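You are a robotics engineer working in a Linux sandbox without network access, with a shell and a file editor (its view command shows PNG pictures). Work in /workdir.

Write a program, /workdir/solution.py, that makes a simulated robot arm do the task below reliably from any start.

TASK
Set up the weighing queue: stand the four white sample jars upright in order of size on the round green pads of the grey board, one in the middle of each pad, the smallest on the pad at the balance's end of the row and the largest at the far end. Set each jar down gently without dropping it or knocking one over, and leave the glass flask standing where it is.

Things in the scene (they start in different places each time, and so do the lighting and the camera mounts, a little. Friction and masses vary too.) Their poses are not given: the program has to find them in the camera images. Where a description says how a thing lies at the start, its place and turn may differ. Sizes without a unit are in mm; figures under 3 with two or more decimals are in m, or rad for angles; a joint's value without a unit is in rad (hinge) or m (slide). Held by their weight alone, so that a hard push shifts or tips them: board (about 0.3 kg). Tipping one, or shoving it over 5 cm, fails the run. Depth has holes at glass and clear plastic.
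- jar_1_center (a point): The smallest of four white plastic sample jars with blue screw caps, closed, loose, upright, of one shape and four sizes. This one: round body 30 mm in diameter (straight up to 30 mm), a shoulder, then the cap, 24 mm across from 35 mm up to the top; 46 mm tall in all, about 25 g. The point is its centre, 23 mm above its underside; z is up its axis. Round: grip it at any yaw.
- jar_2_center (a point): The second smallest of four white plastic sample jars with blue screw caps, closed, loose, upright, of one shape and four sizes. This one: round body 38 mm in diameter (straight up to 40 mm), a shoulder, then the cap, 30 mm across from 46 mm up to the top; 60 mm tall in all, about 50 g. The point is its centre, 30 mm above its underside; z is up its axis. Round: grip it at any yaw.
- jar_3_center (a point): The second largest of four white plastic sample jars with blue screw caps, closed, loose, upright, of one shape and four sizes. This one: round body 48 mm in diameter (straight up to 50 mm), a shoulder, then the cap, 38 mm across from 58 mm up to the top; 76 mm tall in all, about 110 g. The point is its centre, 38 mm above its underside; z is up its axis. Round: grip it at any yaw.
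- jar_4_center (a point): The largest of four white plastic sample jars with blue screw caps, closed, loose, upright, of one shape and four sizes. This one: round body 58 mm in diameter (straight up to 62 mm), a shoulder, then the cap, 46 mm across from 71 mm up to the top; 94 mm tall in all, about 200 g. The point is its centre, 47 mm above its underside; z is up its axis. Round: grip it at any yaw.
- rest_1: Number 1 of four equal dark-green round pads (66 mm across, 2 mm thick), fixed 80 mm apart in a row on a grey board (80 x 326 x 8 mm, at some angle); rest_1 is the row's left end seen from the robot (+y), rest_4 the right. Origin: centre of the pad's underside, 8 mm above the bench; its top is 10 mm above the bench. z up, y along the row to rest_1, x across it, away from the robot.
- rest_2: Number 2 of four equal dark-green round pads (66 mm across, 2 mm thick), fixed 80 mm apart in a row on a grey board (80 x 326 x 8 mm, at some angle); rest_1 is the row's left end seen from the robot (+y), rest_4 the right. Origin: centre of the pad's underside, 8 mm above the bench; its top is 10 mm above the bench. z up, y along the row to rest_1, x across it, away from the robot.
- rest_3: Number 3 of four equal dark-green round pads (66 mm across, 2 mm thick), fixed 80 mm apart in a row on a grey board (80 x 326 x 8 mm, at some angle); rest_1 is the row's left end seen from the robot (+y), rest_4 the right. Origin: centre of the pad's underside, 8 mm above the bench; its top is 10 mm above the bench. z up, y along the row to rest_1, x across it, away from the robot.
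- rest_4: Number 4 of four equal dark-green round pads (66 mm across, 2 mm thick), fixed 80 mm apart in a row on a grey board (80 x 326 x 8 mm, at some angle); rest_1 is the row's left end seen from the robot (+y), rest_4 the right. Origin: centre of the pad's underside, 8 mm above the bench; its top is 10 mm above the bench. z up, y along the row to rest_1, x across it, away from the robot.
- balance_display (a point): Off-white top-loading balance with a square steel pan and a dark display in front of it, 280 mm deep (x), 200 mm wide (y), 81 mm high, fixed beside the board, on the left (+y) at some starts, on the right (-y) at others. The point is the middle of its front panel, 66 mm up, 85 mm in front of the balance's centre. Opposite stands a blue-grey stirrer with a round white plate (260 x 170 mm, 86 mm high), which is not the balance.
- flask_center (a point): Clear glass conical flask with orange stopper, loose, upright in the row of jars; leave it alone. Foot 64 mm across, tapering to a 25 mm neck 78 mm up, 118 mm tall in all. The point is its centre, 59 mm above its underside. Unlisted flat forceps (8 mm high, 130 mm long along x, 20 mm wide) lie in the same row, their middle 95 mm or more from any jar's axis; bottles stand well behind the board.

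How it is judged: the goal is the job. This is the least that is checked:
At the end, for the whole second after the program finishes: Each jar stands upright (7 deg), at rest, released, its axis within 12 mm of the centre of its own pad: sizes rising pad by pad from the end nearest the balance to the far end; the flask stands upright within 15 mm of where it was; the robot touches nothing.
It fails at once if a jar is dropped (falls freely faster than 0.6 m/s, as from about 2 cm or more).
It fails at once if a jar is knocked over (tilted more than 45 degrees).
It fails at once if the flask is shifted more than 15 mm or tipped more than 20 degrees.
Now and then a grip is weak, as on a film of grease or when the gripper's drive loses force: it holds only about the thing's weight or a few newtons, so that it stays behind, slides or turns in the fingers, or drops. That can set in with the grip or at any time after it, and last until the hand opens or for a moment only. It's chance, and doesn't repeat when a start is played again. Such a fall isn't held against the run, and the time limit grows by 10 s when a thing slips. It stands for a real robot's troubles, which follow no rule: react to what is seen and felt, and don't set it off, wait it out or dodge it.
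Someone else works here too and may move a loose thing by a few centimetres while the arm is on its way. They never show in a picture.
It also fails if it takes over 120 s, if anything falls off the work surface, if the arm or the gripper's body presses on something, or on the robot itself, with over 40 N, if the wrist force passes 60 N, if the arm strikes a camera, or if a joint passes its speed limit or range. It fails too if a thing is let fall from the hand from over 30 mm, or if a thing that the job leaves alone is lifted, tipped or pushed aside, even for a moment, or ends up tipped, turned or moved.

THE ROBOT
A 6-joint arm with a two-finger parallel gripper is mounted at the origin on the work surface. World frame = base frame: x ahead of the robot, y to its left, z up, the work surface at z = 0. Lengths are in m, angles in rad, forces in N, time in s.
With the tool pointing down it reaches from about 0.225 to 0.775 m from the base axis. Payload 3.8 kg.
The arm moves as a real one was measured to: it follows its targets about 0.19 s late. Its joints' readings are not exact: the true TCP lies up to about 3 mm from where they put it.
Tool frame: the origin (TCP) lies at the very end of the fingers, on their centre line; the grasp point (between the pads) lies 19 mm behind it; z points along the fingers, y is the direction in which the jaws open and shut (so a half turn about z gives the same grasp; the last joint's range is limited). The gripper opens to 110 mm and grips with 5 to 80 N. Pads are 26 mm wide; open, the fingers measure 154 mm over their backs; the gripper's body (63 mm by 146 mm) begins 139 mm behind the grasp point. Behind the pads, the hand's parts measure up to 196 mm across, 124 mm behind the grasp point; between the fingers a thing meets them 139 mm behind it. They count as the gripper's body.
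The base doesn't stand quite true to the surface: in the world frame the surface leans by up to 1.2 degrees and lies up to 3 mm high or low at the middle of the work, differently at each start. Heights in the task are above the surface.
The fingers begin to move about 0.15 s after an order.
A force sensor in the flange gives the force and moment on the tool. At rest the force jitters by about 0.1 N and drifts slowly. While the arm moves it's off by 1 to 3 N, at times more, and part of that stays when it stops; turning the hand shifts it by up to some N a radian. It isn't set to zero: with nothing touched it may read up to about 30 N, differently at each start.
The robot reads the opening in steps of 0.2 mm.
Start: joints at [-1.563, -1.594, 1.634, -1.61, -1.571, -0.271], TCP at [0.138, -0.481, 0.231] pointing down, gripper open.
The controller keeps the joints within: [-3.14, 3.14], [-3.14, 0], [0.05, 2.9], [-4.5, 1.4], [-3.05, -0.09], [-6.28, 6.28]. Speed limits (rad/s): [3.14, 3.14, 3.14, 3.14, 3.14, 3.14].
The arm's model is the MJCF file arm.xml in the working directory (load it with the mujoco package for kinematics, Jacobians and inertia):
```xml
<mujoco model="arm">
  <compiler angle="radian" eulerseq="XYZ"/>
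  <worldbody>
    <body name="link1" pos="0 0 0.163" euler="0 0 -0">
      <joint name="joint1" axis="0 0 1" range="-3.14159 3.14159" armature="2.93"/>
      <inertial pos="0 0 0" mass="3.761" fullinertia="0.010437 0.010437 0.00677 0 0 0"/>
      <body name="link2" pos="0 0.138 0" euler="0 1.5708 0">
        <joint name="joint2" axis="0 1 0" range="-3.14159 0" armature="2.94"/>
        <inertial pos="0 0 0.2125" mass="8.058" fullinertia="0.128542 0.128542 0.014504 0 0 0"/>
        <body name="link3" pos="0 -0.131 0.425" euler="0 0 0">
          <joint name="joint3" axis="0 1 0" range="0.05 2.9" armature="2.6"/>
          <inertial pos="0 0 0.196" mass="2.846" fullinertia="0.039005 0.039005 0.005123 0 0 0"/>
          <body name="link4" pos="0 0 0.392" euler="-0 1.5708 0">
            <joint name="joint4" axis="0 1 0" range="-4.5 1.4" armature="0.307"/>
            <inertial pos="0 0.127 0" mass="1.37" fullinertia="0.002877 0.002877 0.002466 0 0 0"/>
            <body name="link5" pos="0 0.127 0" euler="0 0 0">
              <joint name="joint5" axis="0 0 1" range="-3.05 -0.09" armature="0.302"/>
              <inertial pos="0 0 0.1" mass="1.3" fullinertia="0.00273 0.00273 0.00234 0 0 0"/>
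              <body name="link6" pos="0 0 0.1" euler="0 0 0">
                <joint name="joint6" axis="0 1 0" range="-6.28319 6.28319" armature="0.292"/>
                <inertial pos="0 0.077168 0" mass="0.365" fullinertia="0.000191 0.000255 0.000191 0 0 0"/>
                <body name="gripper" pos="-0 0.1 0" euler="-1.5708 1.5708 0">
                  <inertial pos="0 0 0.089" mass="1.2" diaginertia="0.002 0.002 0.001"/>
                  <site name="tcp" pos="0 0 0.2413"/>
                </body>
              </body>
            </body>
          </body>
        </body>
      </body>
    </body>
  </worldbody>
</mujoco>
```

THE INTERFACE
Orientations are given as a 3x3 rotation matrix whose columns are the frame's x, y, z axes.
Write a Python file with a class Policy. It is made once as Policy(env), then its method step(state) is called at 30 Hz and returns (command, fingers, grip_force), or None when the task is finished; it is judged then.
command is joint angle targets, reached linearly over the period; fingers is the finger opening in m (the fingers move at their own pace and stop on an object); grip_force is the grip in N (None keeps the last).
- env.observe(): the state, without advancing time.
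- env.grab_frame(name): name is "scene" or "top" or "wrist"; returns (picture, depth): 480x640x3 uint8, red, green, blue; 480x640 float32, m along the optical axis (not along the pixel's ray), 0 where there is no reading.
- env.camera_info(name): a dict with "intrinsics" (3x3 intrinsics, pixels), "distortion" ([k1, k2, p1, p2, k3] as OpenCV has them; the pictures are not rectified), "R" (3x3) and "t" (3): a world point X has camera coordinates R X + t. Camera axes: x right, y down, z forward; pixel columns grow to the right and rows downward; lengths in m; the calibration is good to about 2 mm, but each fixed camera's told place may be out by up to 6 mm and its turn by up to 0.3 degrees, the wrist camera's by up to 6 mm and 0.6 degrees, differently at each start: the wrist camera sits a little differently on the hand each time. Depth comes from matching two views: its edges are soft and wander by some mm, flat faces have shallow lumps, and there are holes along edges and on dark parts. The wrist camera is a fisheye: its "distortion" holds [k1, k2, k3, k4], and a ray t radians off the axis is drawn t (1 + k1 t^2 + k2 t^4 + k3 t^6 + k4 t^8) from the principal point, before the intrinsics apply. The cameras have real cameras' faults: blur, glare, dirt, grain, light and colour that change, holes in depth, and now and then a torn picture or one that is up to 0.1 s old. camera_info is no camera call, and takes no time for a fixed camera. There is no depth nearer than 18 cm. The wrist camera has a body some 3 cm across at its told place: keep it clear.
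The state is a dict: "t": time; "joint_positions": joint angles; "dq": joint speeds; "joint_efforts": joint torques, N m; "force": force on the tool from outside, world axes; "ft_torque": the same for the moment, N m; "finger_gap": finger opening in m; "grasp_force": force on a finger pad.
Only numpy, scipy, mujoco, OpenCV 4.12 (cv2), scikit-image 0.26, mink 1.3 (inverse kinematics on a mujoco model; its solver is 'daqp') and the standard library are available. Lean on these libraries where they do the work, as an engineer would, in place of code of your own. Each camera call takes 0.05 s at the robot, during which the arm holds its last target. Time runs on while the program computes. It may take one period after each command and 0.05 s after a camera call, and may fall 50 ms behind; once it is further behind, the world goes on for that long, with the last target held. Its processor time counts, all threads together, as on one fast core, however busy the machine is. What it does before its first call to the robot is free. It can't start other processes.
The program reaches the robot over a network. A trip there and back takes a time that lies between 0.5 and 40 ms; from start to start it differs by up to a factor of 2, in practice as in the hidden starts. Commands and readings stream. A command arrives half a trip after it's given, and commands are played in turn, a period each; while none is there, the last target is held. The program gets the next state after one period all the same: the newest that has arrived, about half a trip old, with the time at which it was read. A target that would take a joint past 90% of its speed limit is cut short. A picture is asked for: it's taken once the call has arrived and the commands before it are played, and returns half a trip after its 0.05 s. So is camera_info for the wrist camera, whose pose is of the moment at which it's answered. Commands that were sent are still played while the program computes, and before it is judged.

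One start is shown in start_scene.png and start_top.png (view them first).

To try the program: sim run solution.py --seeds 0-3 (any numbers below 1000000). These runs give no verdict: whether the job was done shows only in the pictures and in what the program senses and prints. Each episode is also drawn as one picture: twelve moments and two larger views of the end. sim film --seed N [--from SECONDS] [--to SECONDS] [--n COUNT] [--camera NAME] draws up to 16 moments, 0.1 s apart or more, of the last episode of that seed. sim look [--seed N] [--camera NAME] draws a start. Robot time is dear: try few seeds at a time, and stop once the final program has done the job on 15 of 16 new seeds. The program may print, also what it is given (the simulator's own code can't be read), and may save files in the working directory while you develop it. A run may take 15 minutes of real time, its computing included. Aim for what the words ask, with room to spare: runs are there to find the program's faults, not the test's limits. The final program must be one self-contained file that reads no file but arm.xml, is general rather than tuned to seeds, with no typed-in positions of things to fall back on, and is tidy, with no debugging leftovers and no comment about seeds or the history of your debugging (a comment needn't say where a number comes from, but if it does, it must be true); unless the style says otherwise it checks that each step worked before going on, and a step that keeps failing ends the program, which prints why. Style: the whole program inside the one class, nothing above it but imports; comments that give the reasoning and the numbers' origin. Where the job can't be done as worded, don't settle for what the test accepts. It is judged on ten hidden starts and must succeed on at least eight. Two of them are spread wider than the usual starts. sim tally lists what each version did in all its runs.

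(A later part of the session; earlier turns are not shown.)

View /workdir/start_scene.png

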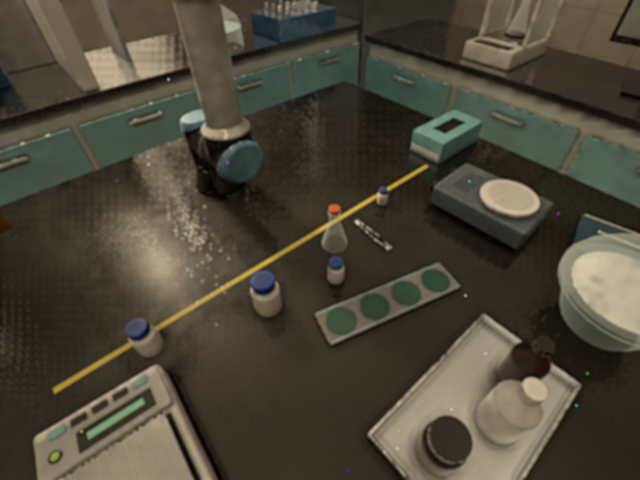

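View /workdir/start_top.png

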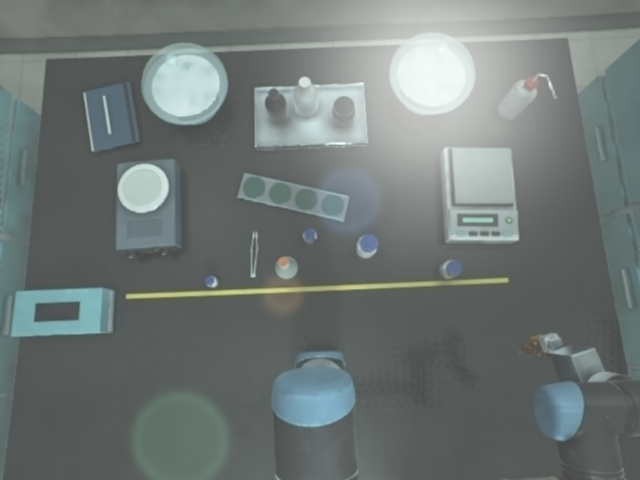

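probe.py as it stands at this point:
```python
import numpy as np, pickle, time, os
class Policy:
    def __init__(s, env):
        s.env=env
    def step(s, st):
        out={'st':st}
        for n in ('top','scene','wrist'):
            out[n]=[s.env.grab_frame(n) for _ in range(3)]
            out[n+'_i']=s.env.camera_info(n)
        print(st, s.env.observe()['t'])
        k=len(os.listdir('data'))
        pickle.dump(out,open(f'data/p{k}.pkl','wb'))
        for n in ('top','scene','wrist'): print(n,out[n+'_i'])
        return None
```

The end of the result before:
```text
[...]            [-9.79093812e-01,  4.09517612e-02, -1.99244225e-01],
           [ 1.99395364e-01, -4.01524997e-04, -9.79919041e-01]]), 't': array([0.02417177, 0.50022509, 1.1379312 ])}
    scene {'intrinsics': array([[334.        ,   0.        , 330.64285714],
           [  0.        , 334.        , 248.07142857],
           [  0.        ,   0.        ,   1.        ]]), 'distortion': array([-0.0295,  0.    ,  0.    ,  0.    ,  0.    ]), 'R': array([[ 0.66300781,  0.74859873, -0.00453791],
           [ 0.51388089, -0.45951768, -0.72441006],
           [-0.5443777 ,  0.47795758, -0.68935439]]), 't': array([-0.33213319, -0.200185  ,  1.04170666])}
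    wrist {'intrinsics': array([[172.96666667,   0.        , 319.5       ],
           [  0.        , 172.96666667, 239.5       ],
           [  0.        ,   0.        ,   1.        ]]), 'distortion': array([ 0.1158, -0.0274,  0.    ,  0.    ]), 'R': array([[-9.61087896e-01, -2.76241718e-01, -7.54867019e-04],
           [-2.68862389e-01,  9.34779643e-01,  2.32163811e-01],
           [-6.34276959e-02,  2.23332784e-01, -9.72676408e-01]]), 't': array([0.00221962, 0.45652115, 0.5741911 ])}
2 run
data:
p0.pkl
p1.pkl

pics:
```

```bash
cd /workdir; cat > v.py <<'E'
import pickle,cv2,numpy as np,sys
d=pickle.load(open(sys.argv[1],'rb'))
rows=[]
for n in ('top','scene','wrist'):
    im,de=d[n][0]
    lo,hi=np.percentile(de[de>0],[2,90])
    c=cv2.applyColorMap(np.clip((de-lo)/(hi-lo)*255,0,255).astype('u1'),cv2.COLORMAP_TURBO);c[de==0]=0
    rows.append(np.hstack([im[...,::-1],c]))
cv2.imwrite('v.png',np.vstack(rows))
E
python v.py data/p1.pkl; python - <<'E'
import mujoco,numpy as np,pickle
m=mujoco.MjModel.from_xml_path('/workdir/arm.xml');d=mujoco.MjData(m)
p=pickle.load(open('/workdir/data/p0.pkl','rb'))
d.qpos[:]=p['st']['joint_positions'];mujoco.mj_forward(m,d)
R=d.site_xmat[0].reshape(3,3);x=d.site_xpos[0];print(R,x)
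i=p['wrist_i'];c=-i['R'].T@i['t'];print(R.T@(c-x),R.T@i['R'].T)
for n in('top','scene'):
  i=p[n+'_i'];print(-i['R'].T@i['t'])
E
```

View /workdir/v.png

```text
[[-2.75191275e-01  9.61389495e-01  1.18303616e-05]
 [ 9.61389496e-01  2.75191275e-01  4.74645527e-06]
 [ 1.30757994e-06  1.26797685e-05 -1.00000000e+00]] [ 0.13761674 -0.48069275  0.23109006]
[-0.07734733  0.00249098 -0.22142613] [[-1.09288383e-03  9.72676216e-01  2.32163270e-01]
 [-9.99999127e-01 -1.23533094e-03  4.68179806e-04]
 [ 7.42185833e-04 -2.32162555e-01  9.72676718e-01]]
[0.26384101 0.0041233  1.21493529]
[ 0.89016002 -0.34124566  0.57158184]
```

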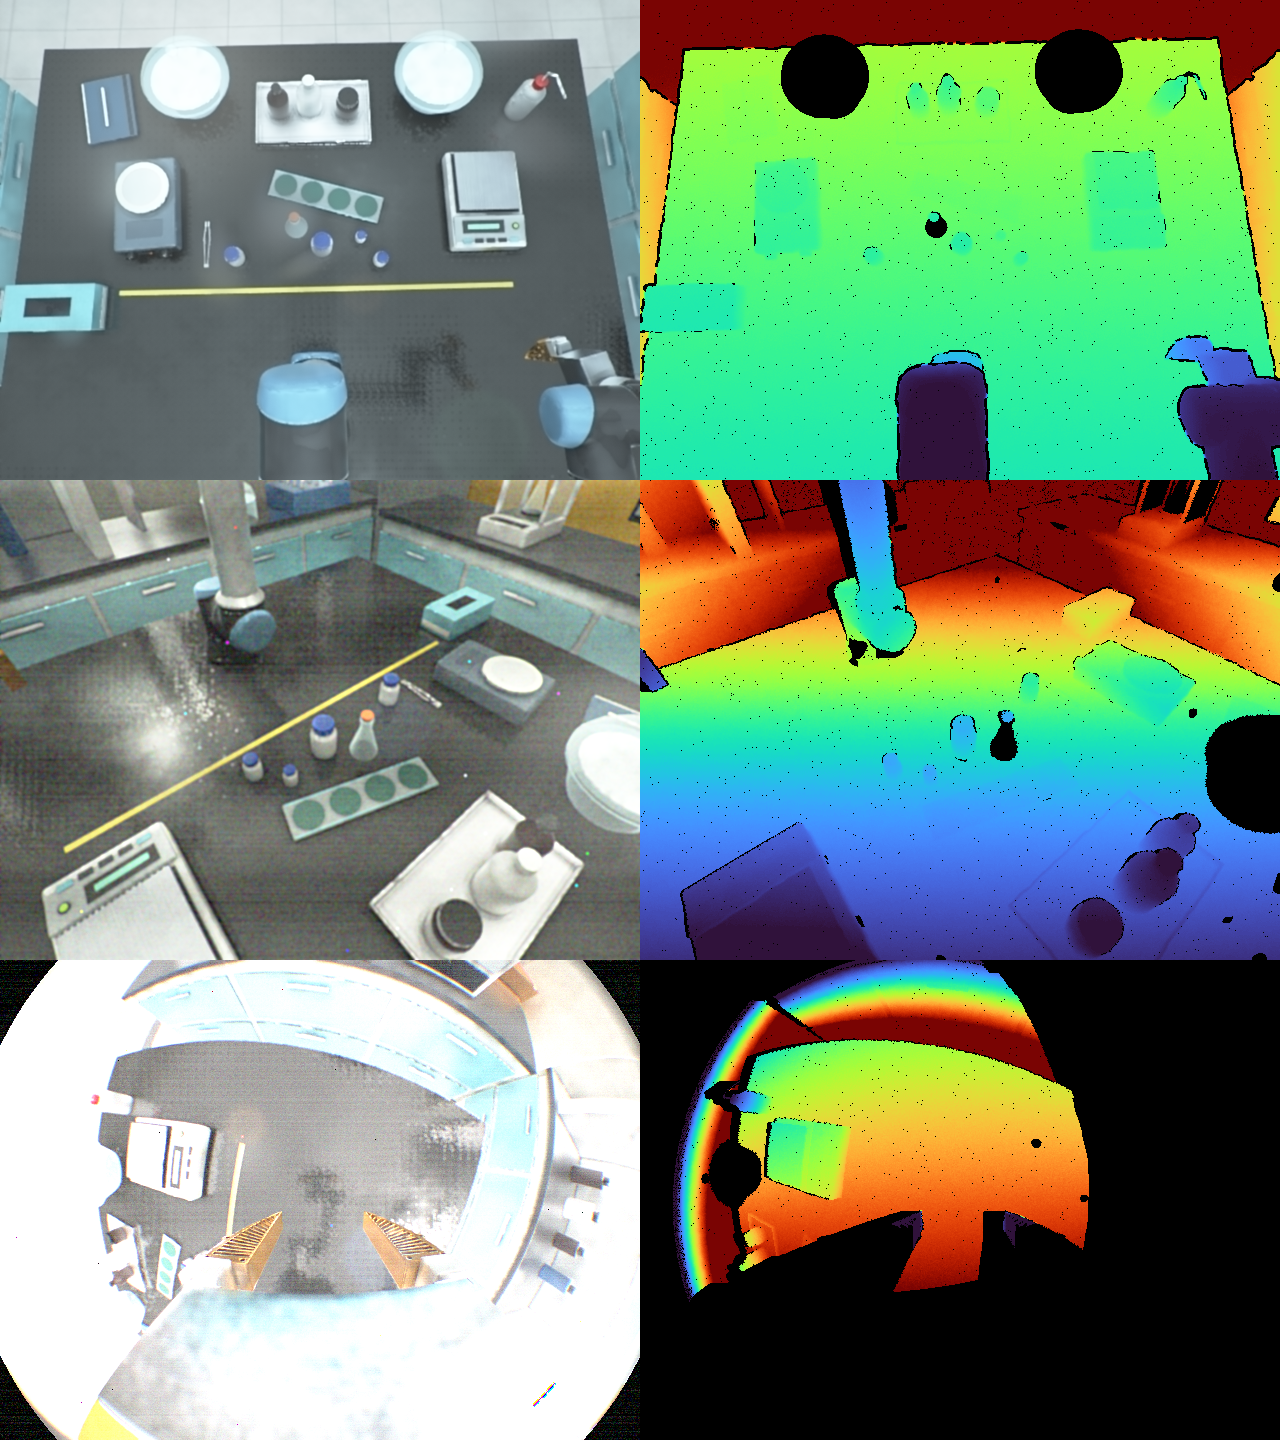

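```bash
cd /workdir; for s in 2 3 4 5 6 7 8 9 10 11 12 13; do sim look --seed $s --camera top; done; ls pics
```

```text
picture: /workdir/pics/look_1.png
picture: /workdir/pics/look_2.png
picture: /workdir/pics/look_3.png
picture: /workdir/pics/look_4.png
picture: /workdir/pics/look_5.png
picture: /workdir/pics/look_6.png
picture: /workdir/pics/look_7.png
picture: /workdir/pics/look_8.png
picture: /workdir/pics/look_9.png
picture: /workdir/pics/look_10.png
picture: /workdir/pics/look_11.png
picture: /workdir/pics/look_12.png
look_1.png
look_10.png
look_11.png
look_12.png
look_2.png
look_3.png
look_4.png
look_5.png
look_6.png
look_7.png
look_8.png
look_9.png
```

```bash
cd /workdir; python - <<'E'
import cv2,numpy as np
I=[cv2.imread(f'pics/look_{i}.png') for i in range(1,13)];print(I[0].shape)
I=[i[60:340] for i in I]
cv2.imwrite('v.png',np.vstack([np.hstack(I[k:k+3]) for k in range(0,12,3)]))
E
```

View /workdir/v.png

```text
(480, 640, 3)
```

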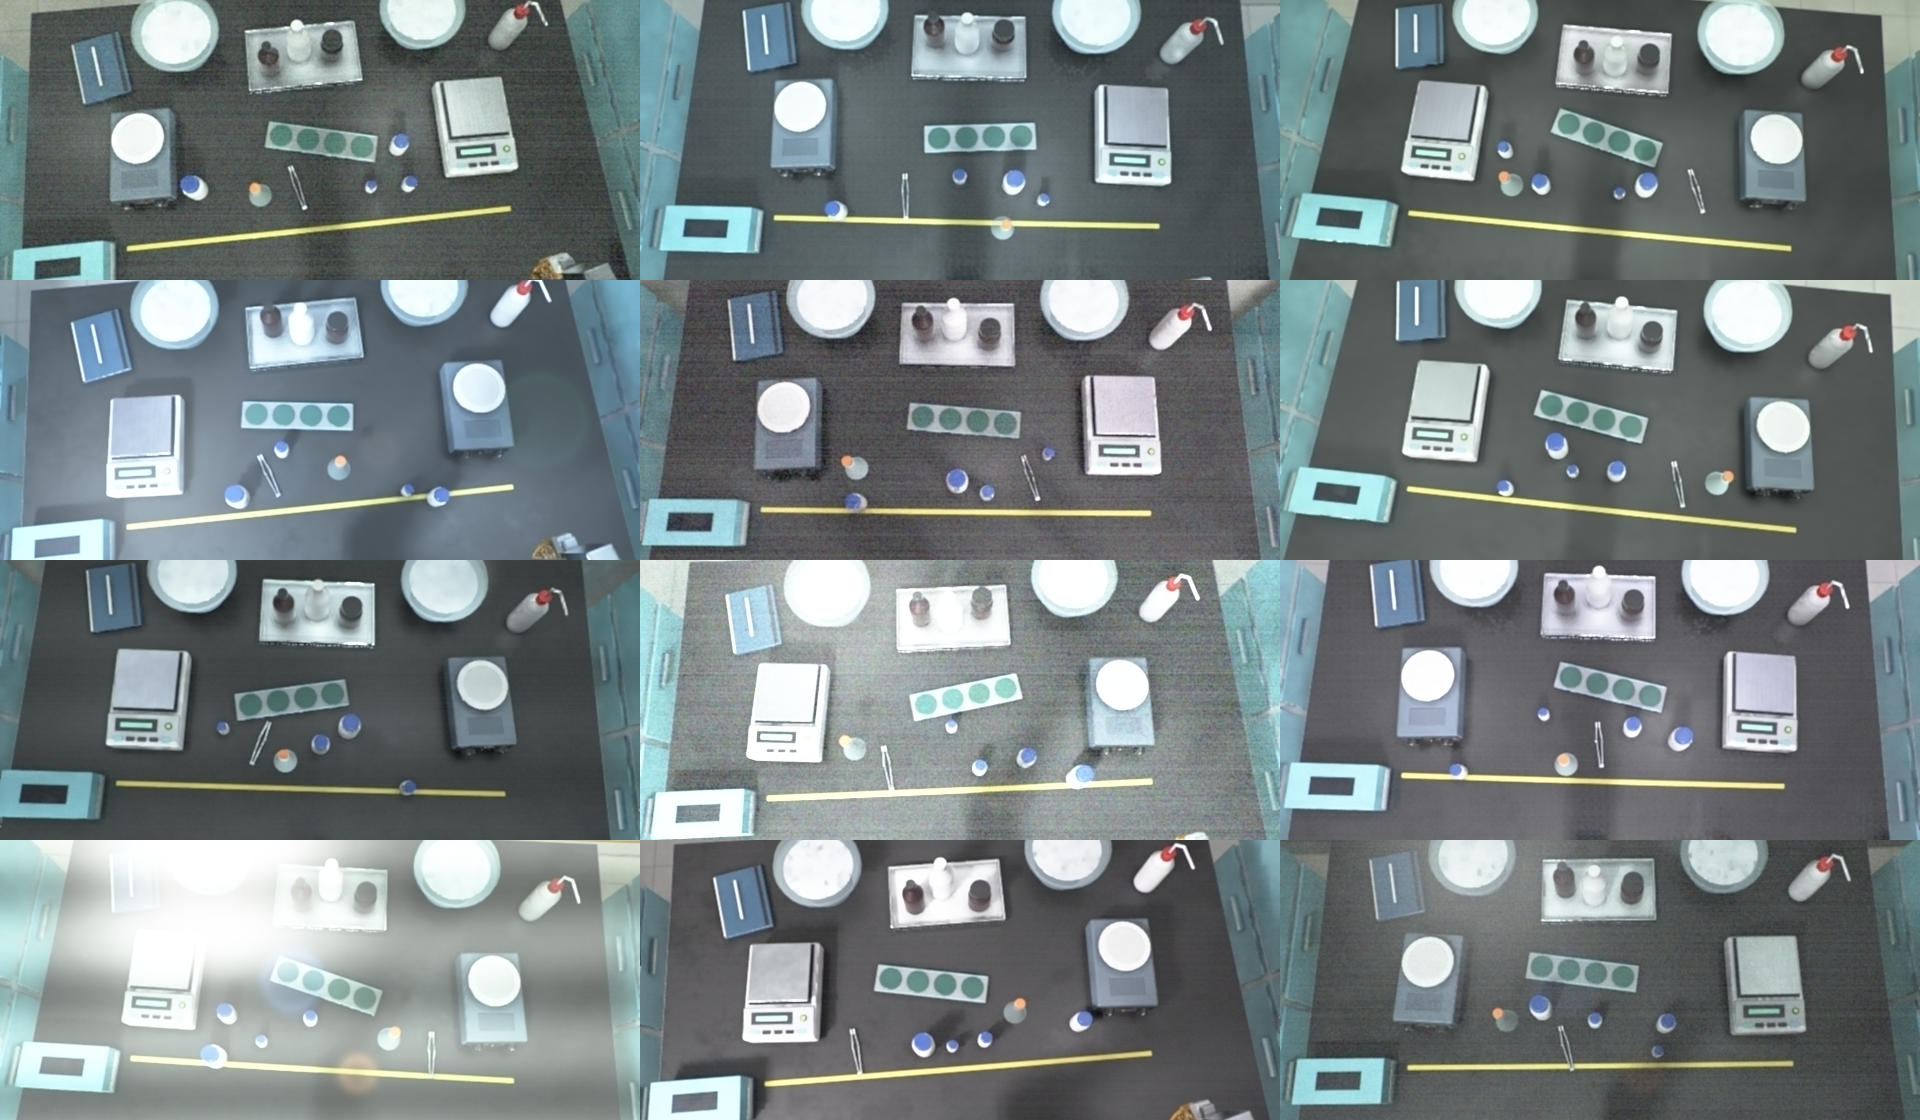

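```bash
cd /workdir; cat > probe.py <<'E'
import numpy as np, pickle, time, os, mujoco
from scipy.spatial.transform import Rotation as Rot
class Policy:
    def __init__(s, env):
        s.env=env; s.m=mujoco.MjModel.from_xml_path('arm.xml'); s.d=mujoco.MjData(s.m); s.g=s.run(); s.log=[]
    def fk(s,q):
        s.d.qpos[:]=q; mujoco.mj_kinematics(s.m,s.d); mujoco.mj_comPos(s.m,s.d)
        return s.d.site_xpos[0].copy(), s.d.site_xmat[0].reshape(3,3).copy()
    def ik(s,p,R,q):
        q=q.copy();J=np.zeros((6,6))
        for _ in range(20):
            x,r=s.fk(q);e=np.r_[p-x,Rot.from_matrix(R@r.T).as_rotvec()]
            if np.abs(e).max()<1e-6:break
            mujoco.mj_jacSite(s.m,s.d,J[:3],J[3:],0);q+=np.linalg.solve(J,e)
        return q
    def move(s,p,yaw,T,f=0.11):
        p0,R0=s.fk(s.q);n=int(T*30);y0=s.yaw
        for i in range(1,n+1):
            u=i/n;u=u**3*(10-15*u+6*u*u);y=y0+(yaw-y0)*u
            R=np.array([[-np.sin(y),np.cos(y),0],[np.cos(y),np.sin(y),0],[0,0,-1]])
            s.q=s.ik(p0+(np.array(p)-p0)*u,R,s.q);yield s.q,f,20
        s.yaw=yaw
        for i in range(15):yield s.q,f,20
    def step(s,st):
        s.st=st
        s.log.append((st,getattr(s,'q',st['joint_positions']).copy()))
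        return next(s.g,None)
    def run(s):
        s.q=s.st['joint_positions'].copy();s.yaw=0.279
        out={'st':s.st,'w':[]}
        for n in ('top','scene'):
            out[n]=[s.env.grab_frame(n) for _ in range(3)]
            out[n+'_i']=s.env.camera_info(n)
        for p,y,T,f in [((.45,-.15,.17),0,1.8,.11),((.5,0.05,.15),0,1.,.08),((.5,0,.15),np.pi/2,1.4,.06),((.5,0,.15),np.pi,1.4,.03)]:
            yield from s.move(p,y,T,f)
            out['w'].append(([s.env.grab_frame('wrist') for _ in range(2)],s.env.camera_info('wrist'),s.env.observe()))
        out['log']=s.log
        k=len(os.listdir('data'))
        pickle.dump(out,open(f'data/p{k}.pkl','wb'))
E
for s in 2 9 11 5 6 1; do sim run probe.py --seeds $s; done; python - <<'E'
import pickle,cv2,numpy as np
rows=[]
for k in range(2,8):
    d=pickle.load(open(f'data/p{k}.pkl','rb'))
    rows.append(np.hstack([d['scene'][0][0]]+[d['w'][i][0][0][0] for i in (1,2)])[...,::-1])
cv2.imwrite('v.png',np.vstack(rows[:3]));cv2.imwrite('v2.png',np.vstack(rows[3:]))
E
```

View /workdir/v.png

View /workdir/v2.png

```text
seed 2: ran (9.79 s)
  peaks (forces smoothed over 0.04 s; joint_speed as a share of its limit): {'wrist_N': 1.53, 'joint_speed': 0.67}; upsets: ['jar_1 was moved 19 mm at 1.9 s']
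seed 2 drawn, picture: /workdir/pics/film_3_2.png
1 run
seed 9: ran (9.97 s, 0.06 s of it while the program computed)
  peaks (forces smoothed over 0.04 s; joint_speed as a share of its limit): {'wrist_N': 1.53, 'joint_speed': 0.67}; upsets: ['jar_1 was moved 22 mm at 3.6 s']
seed 9 drawn, picture: /workdir/pics/film_4_9.png
1 run
seed 11: ran (9.84 s, 0.05 s of it while the program computed)
  peaks (forces smoothed over 0.04 s; joint_speed as a share of its limit): {'wrist_N': 1.52, 'joint_speed': 0.67}
seed 11 drawn, picture: /workdir/pics/film_5_11.png
1 run
seed 5: ran (9.9 s)
  peaks (forces smoothed over 0.04 s; joint_speed as a share of its limit): {'wrist_N': 1.52, 'joint_speed': 0.67}
seed 5 drawn, picture: /workdir/pics/film_6_5.png
1 run
seed 6: ran (9.85 s, 0.06 s of it while the program computed)
  peaks (forces smoothed over 0.04 s; joint_speed as a share of its limit): {'wrist_N': 1.53, 'joint_speed': 0.67}
seed 6 drawn, picture: /workdir/pics/film_7_6.png
1 run
seed 1: ran (9.83 s)
  peaks (forces smoothed over 0.04 s; joint_speed as a share of its limit): {'wrist_N': 1.52, 'joint_speed': 0.67}
seed 1 drawn, picture: /workdir/pics/film_8_1.png
1 run
```

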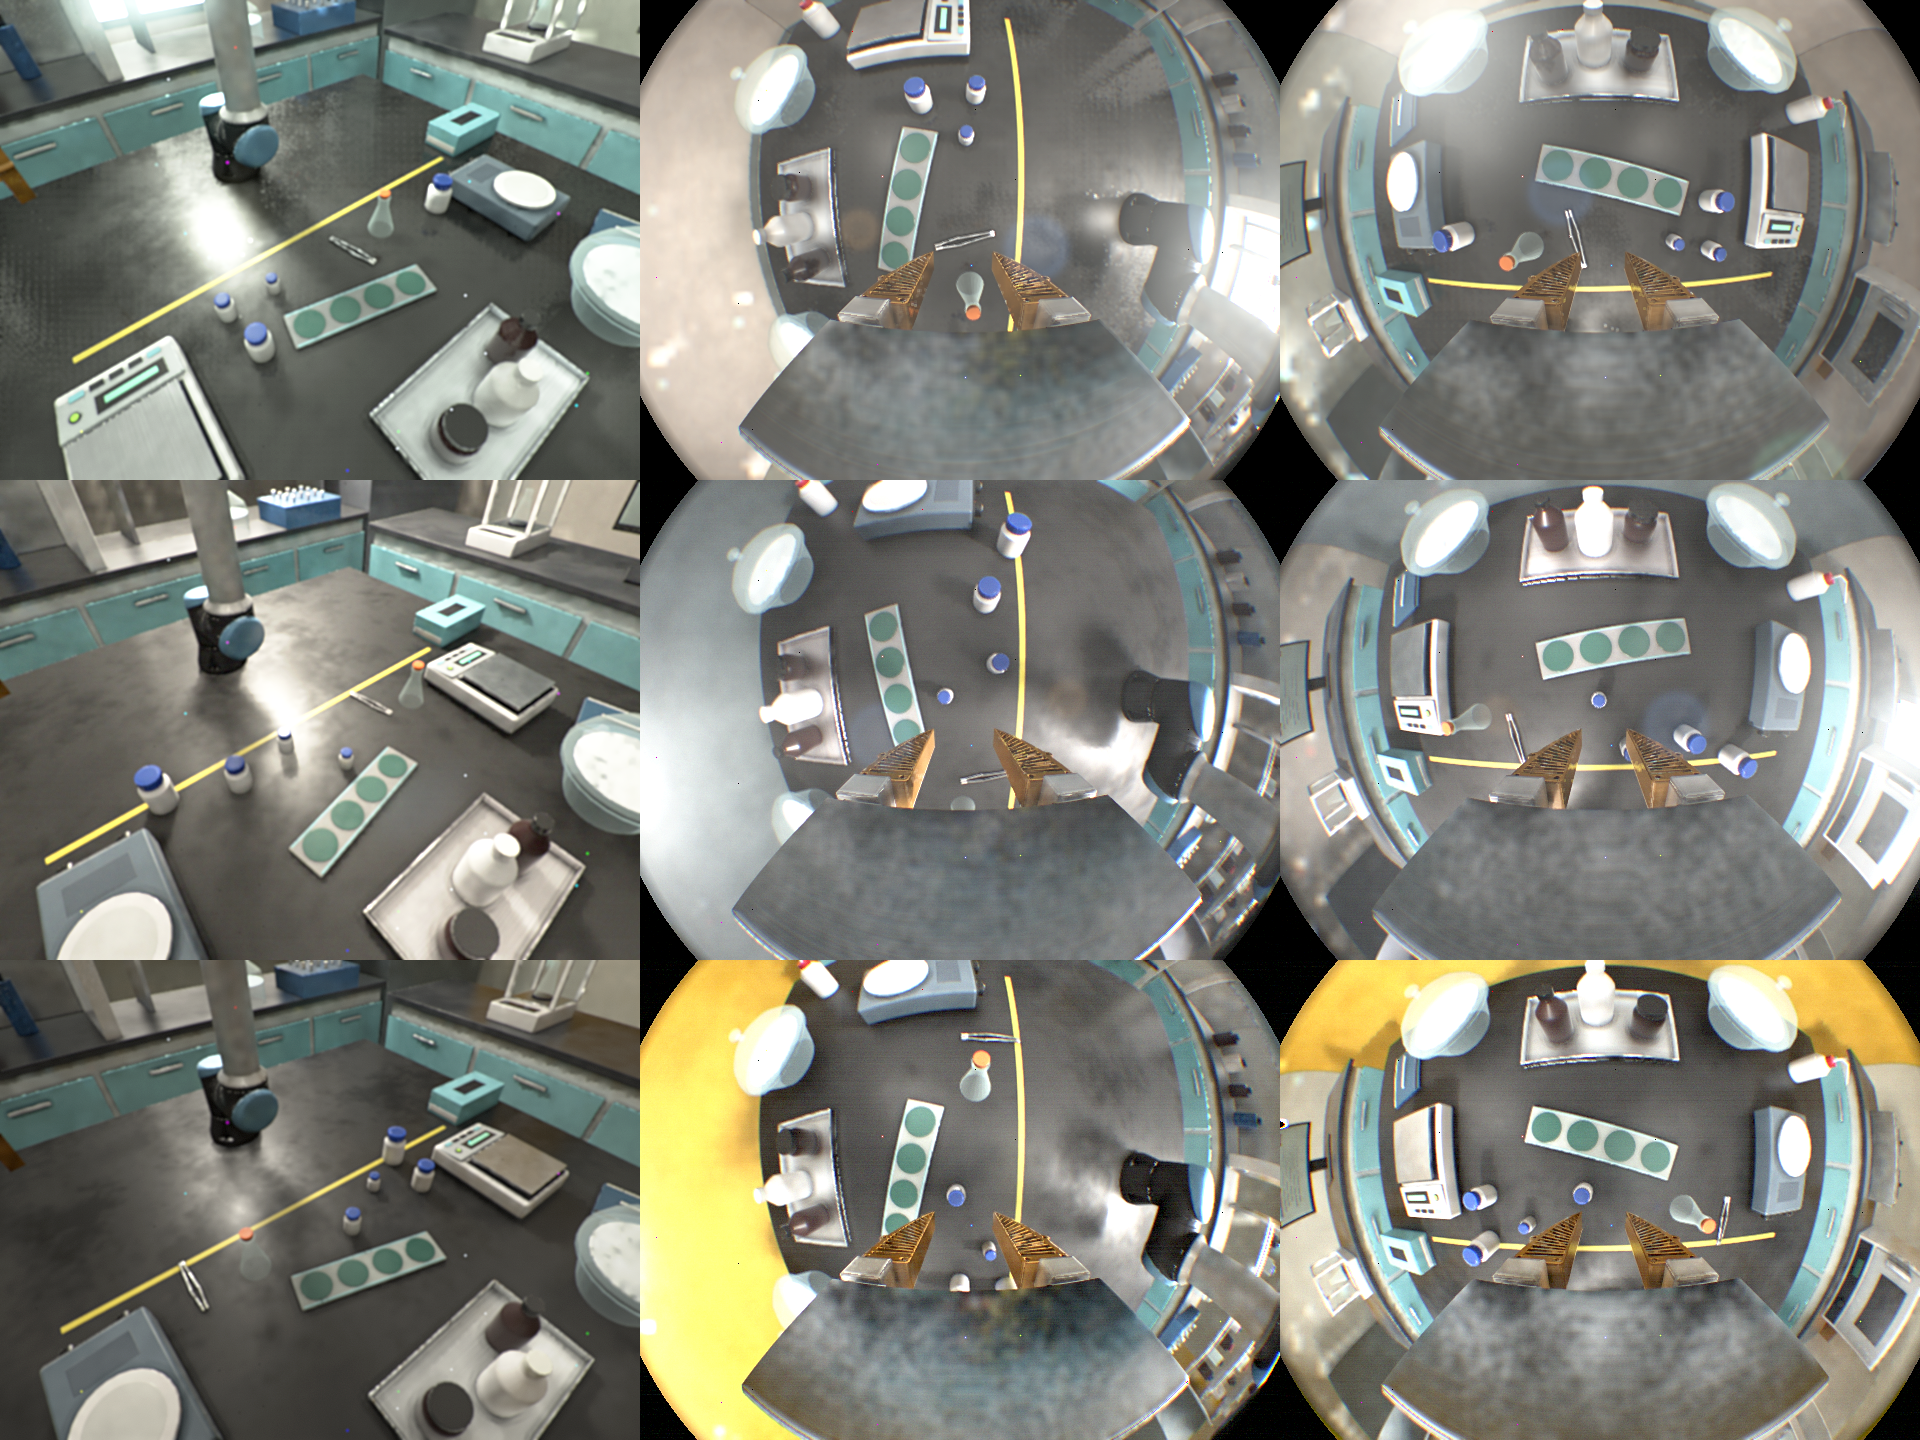

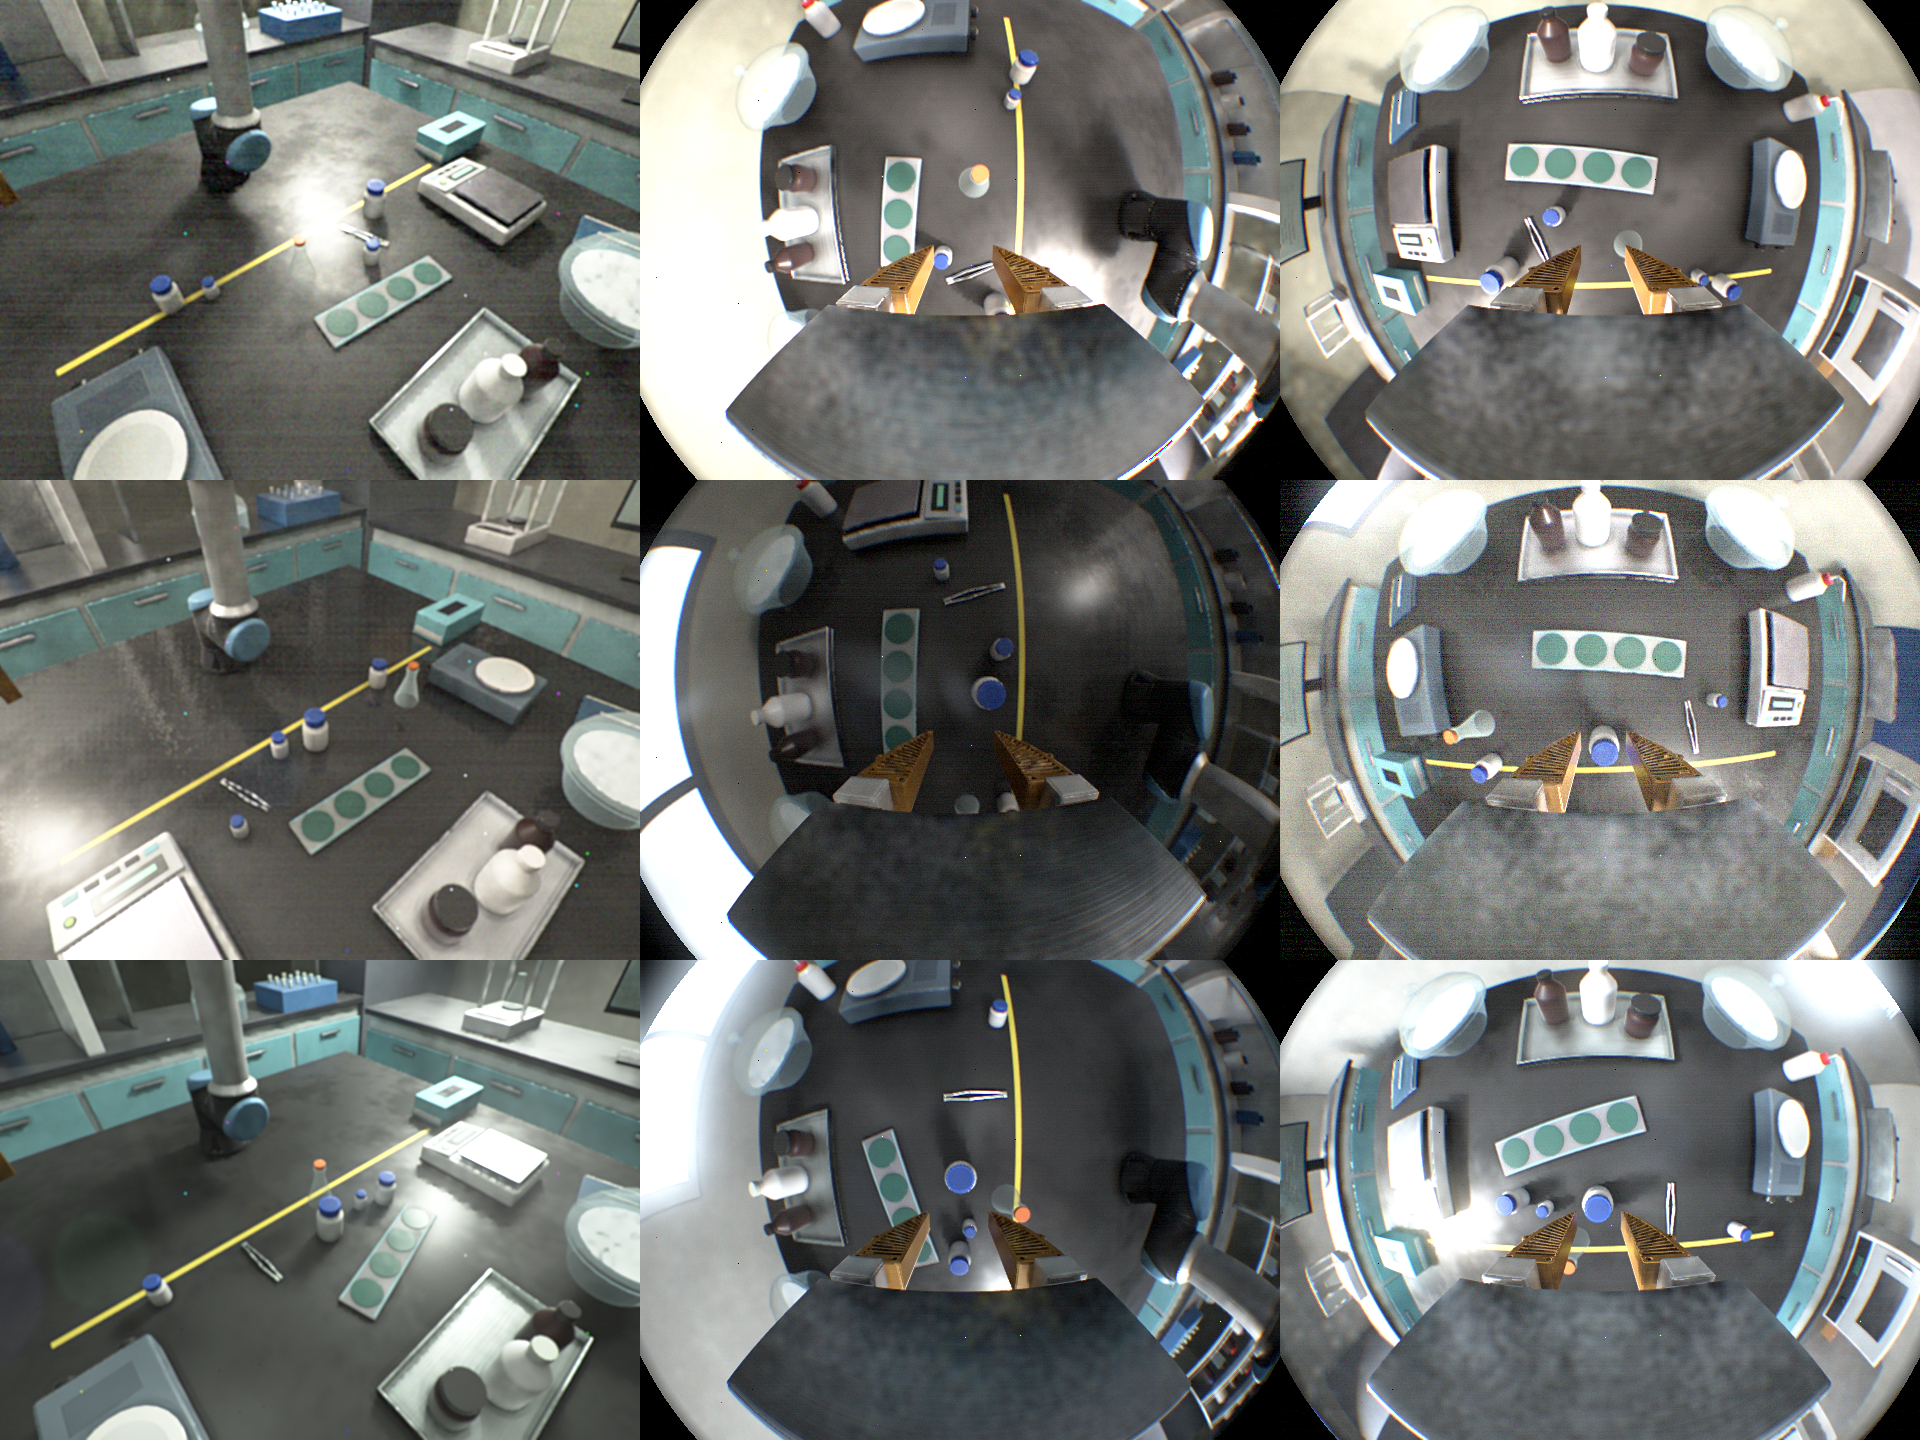

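```bash
cd /workdir; cat > an.py <<'E'
import pickle,cv2,numpy as np,mujoco
def rays(i,fish):
    u,v=np.meshgrid(np.arange(640.),np.arange(480.));p=np.stack([u,v],-1).reshape(-1,1,2)
    K,D=i['intrinsics'],i['distortion']
    n=cv2.fisheye.undistortPoints(p,K,D) if fish else cv2.undistortPoints(p,K,D)
    return np.dstack([n.reshape(480,640,2),np.ones((480,640))])
def cloud(i,de,fish): return (rays(i,fish)*de[...,None]-i['t'])@i['R']
if __name__=='__main__':
  rows=[]
  for k in range(2,8):
    d=pickle.load(open(f'data/p{k}.pkl','rb'));r=[]
    for n,i,de in [('top',d['top_i'],d['top'][0][1]),('scene',d['scene_i'],d['scene'][0][1])]+[('w',w[1],w[0][0][1]) for w in d['w']]:
        P=cloud(i,de,n=='w');m=(de>0)&(P[...,0]>.3)&(P[...,0]<.75)&(abs(P[...,1])<.4)&(abs(P[...,2])<.03)
        Q=P[m];A=np.c_[Q[:,0]-.5,Q[:,1],np.ones(len(Q))];g=np.ones(len(Q),bool)
        for th in(.01,.006,.004,.004):
            c=np.linalg.lstsq(A[g],Q[g,2],rcond=None)[0];e=Q[:,2]-A@c;g=abs(e)<th
        print(k,n,np.round(c*1000,1),round(1.48*np.median(abs(e))*1000,2))
        H=P[...,2]-c[0]*(P[...,0]-.5)-c[1]*P[...,1]-c[2]
        im=cv2.applyColorMap(np.clip((H+.01)/.13*255,0,255).astype('u1'),cv2.COLORMAP_TURBO);im[de==0]=0;r.append(im)
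    rows.append(np.hstack([r[0],r[1],r[4]]))
  cv2.imwrite('v.png',np.vstack(rows[:3]))
  m=mujoco.MjModel.from_xml_path('arm.xml');dd=mujoco.MjData(m)
  def fk(q): dd.qpos[:]=q;mujoco.mj_kinematics(m,dd);return dd.site_xpos[0].copy()
  np.set_printoptions(precision=2,suppress=True,linewidth=200)
  for s,q in d['log'][40:130:2]: print(round(s['t'],3),fk(q)*1000,(fk(s['joint_positions'])-fk(q))*1000,s['force'],round(s['finger_gap'],4))
E
python an.py
```

View /workdir/v.png

```text
2 top [ 8.  13.5  3.8] 2.94
2 scene [ 3.5 19.2 -0.7] 1.79
2 w [ 0.2 15.2 -2.1] 1.55
2 w [-0.5 15.2 -2.3] 1.55
2 w [ 3.9 12.1 -2.1] 1.59
2 w [ 7.  16.5 -2.1] 1.44
3 top [-12.5  -7.3  -0.7] 2.98
3 scene [-12.   -3.1   0.7] 1.75
3 w [-13.8 -12.4  -1.5] 1.5
3 w [-14.4 -12.3  -0.5] 1.48
3 w [-6.6 -6.6 -0.7] 1.62
3 w [-12.2   1.1  -0.6] 1.47
4 top [ 5.  -7.3 -4.6] 3.06
4 scene [ 4.8 -7.7 -2.3] 1.74
4 w [ 0.7 -3.6 -6.3] 1.52
4 w [-0.  -3.3 -6.6] 1.51
4 w [  6.7 -12.3  -6.4] 1.68
4 w [15.6 -5.6 -6.5] 1.55
5 top [-0.3 18.5 -6. ] 2.93
5 scene [-2.7 15.8 -1.8] 1.76
5 w [-0.1 18.  -4.7] 1.45
5 w [-0.6 18.3 -4.8] 1.48
5 w [ 0.2 19.4 -4.9] 1.62
5 w [-0.9 19.6 -4.9] 1.53
6 top [-12.9  -1.    2.8] 2.89
6 scene [-12.7   3.6   1.8] 1.81
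6 w [-9.7  7.5  7. ] 1.48
6 w [-10.4   7.9   5.9] 1.49
6 w [-17.    9.2   6.1] 1.54
6 w [-18.3   2.2   6.2] 1.41
7 top [-17.2   4.   -2.2] 2.94
7 scene [-15.9   2.2  -3.3] 1.69
7 w [-13.    2.3   1.1] 1.42
7 w [-13.6   2.7   0.1] 1.42
7 w [-18.5   3.6   0.2] 1.61
7 w [-19.6  -1.9   0.2] 1.55
1.708 [ 414.54 -187.54  176.94] [-45.67 -52.15   9.38] [ 0.25 -7.4  -3.87] 0.11
1.775 [ 426.13 -175.27  174.67] [-40.22 -45.95   8.32] [ 0.16 -6.47 -3.41] 0.11
1.842 [ 435.26 -165.6   172.88] [-34.23 -39.03   7.08] [ 1.   -6.47 -2.05] 0.11
1.908 [ 441.97 -158.5   171.57] [-27.84 -31.7    5.79] [ 1.43 -6.52 -2.58] 0.11
1.975 [ 446.4  -153.81  170.7 ] [-21.48 -24.4    4.44] [ 0.84 -6.63 -3.2 ] 0.11
2.042 [ 448.87 -151.2   170.22] [-15.4  -17.4    3.14] [ 0.39 -6.46 -3.19] 0.11
2.108 [ 449.85 -150.16  170.03] [-10.05 -11.3    2.04] [ 0.5  -6.42 -3.62] 0.11
2.175 [ 450. -150.  170.] [-5.88 -6.56  1.14] [ 0.98 -6.32 -3.36] 0.11
2.242 [ 450. -150.  170.] [-3.15 -3.53  0.7 ] [ 1.01 -7.09 -3.12] 0.11
2.308 [ 450. -150.  170.] [-1.65 -1.8   0.33] [ 0.39 -7.09 -2.99] 0.11
2.375 [ 450. -150.  170.] [-0.87 -0.89  0.12] [ 0.16 -7.26 -3.28] 0.11
2.442 [ 450. -150.  170.] [-0.42 -0.44  0.07] [-0.3  -7.06 -3.23] 0.11
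2.508 [ 450. -150.  170.] [-0.26 -0.23  0.01] [-0.33 -7.14 -3.28] 0.11
2.575 [ 450. -150.  170.] [-0.11 -0.12  0.01] [-0.13 -7.42 -3.21] 0.11
2.642 [ 450. -150.  170.] [-0.08 -0.05 -0.02] [-0.06 -7.26 -3.13] 0.11
2.85 [ 450.02 -149.93  169.99] [-0.02 -0.08 -0.01] [ 0.07 -7.41 -3.09] 0.11
2.917 [ 450.43 -148.29  169.83] [-0.44 -1.71  0.15] [-0.08 -7.3  -3.18] 0.11
2.983 [ 451.77 -142.9   169.29] [-1.69 -6.85  0.7 ] [-0.59 -7.76 -3.29] 0.1094
3.05 [ 454.34 -132.66  168.27] [ -3.86 -15.62   1.59] [-0.28 -8.7  -3.22] 0.0932
3.117 [ 458.15 -117.38  166.74] [ -6.65 -26.99   2.71] [ 0.1  -9.07 -3.01] 0.0833
3.183 [463.08 -97.68 164.77] [ -9.6  -39.22   3.92] [-0.44 -9.08 -3.05] 0.0809
3.25 [468.82 -74.71 162.47] [-12.25 -50.6    5.06] [ 0.28 -8.65 -3.79] 0.0803
3.317 [475. -50. 160.] [-14.27 -59.68   5.91] [-0.65 -8.83 -3.41] 0.0801
3.383 [481.18 -25.29 157.53] [-15.29 -65.23   6.45] [-0.29 -9.62 -3.51] 0.08
3.45 [486.92  -2.32 155.23] [-15.32 -66.6    6.6 ] [-0.22 -7.72 -2.61] 0.08
3.517 [491.85  17.38 153.26] [-14.36 -63.49   6.33] [-1.33 -7.68 -3.07] 0.08
3.583 [495.66  32.66 151.73] [-12.52 -56.31   5.67] [-0.33 -7.42 -4.54] 0.08
3.65 [498.23  42.9  150.71] [-10.05 -45.94   4.65] [ 0.17 -6.6  -4.31] 0.08
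3.717 [499.57  48.29 150.17] [ -7.28 -33.73   3.39] [ 0.36 -6.43 -3.29] 0.08
3.783 [499.98  49.93 150.01] [ -4.63 -21.66   2.18] [ 0.6  -5.84 -3.17] 0.08
3.85 [500.  50. 150.] [ -2.59 -12.27   1.25] [ 0.63 -6.1  -3.61] 0.08
3.917 [500.  50. 150.] [-1.38 -6.5   0.74] [-0.13 -6.43 -3.41] 0.08
3.983 [500.  50. 150.] [-0.74 -3.35  0.32] [-0.03 -6.91 -3.21] 0.08
4.05 [500.  50. 150.] [-0.38 -1.7   0.15] [-0.27 -7.21 -3.35] 0.08
4.117 [500.  50. 150.] [-0.19 -0.86  0.08] [ 0.06 -7.42 -3.17] 0.08
4.183 [500.  50. 150.] [-0.12 -0.41  0.02] [ 0.1  -7.72 -3.34] 0.08
4.25 [500.  50. 150.] [-0.05 -0.21 -0.  ] [-0.08 -7.82 -3.52] 0.08
4.317 [500.  50. 150.] [ 0.   -0.12  0.02] [ 0.01 -7.73 -3.2 ] 0.08
4.517 [500.    49.95 150.  ] [0.02 0.01 0.04] [ 0.09 -7.68 -3.42] 0.08
4.583 [500.    49.63 150.  ] [0.02 0.35 0.02] [-0.06 -7.53 -3.17] 0.08
4.65 [500.    48.84 150.  ] [0.01 1.03 0.04] [-0.04 -8.07 -3.12] 0.0731
4.717 [500.    47.46 150.  ] [-0.    2.21  0.02] [-0.03 -7.38 -3.41] 0.0632
4.783 [500.    45.43 150.  ] [ 0.    3.68 -0.02] [ 0.26 -7.33 -3.44] 0.0608
4.85 [500.    42.76 150.  ] [0.05 5.29 0.03] [ 0.81 -7.26 -2.99] 0.0602
4.917 [500.    39.51 150.  ] [-0.01  6.98  0.  ] [ 0.45 -7.03 -3.65] 0.06
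```

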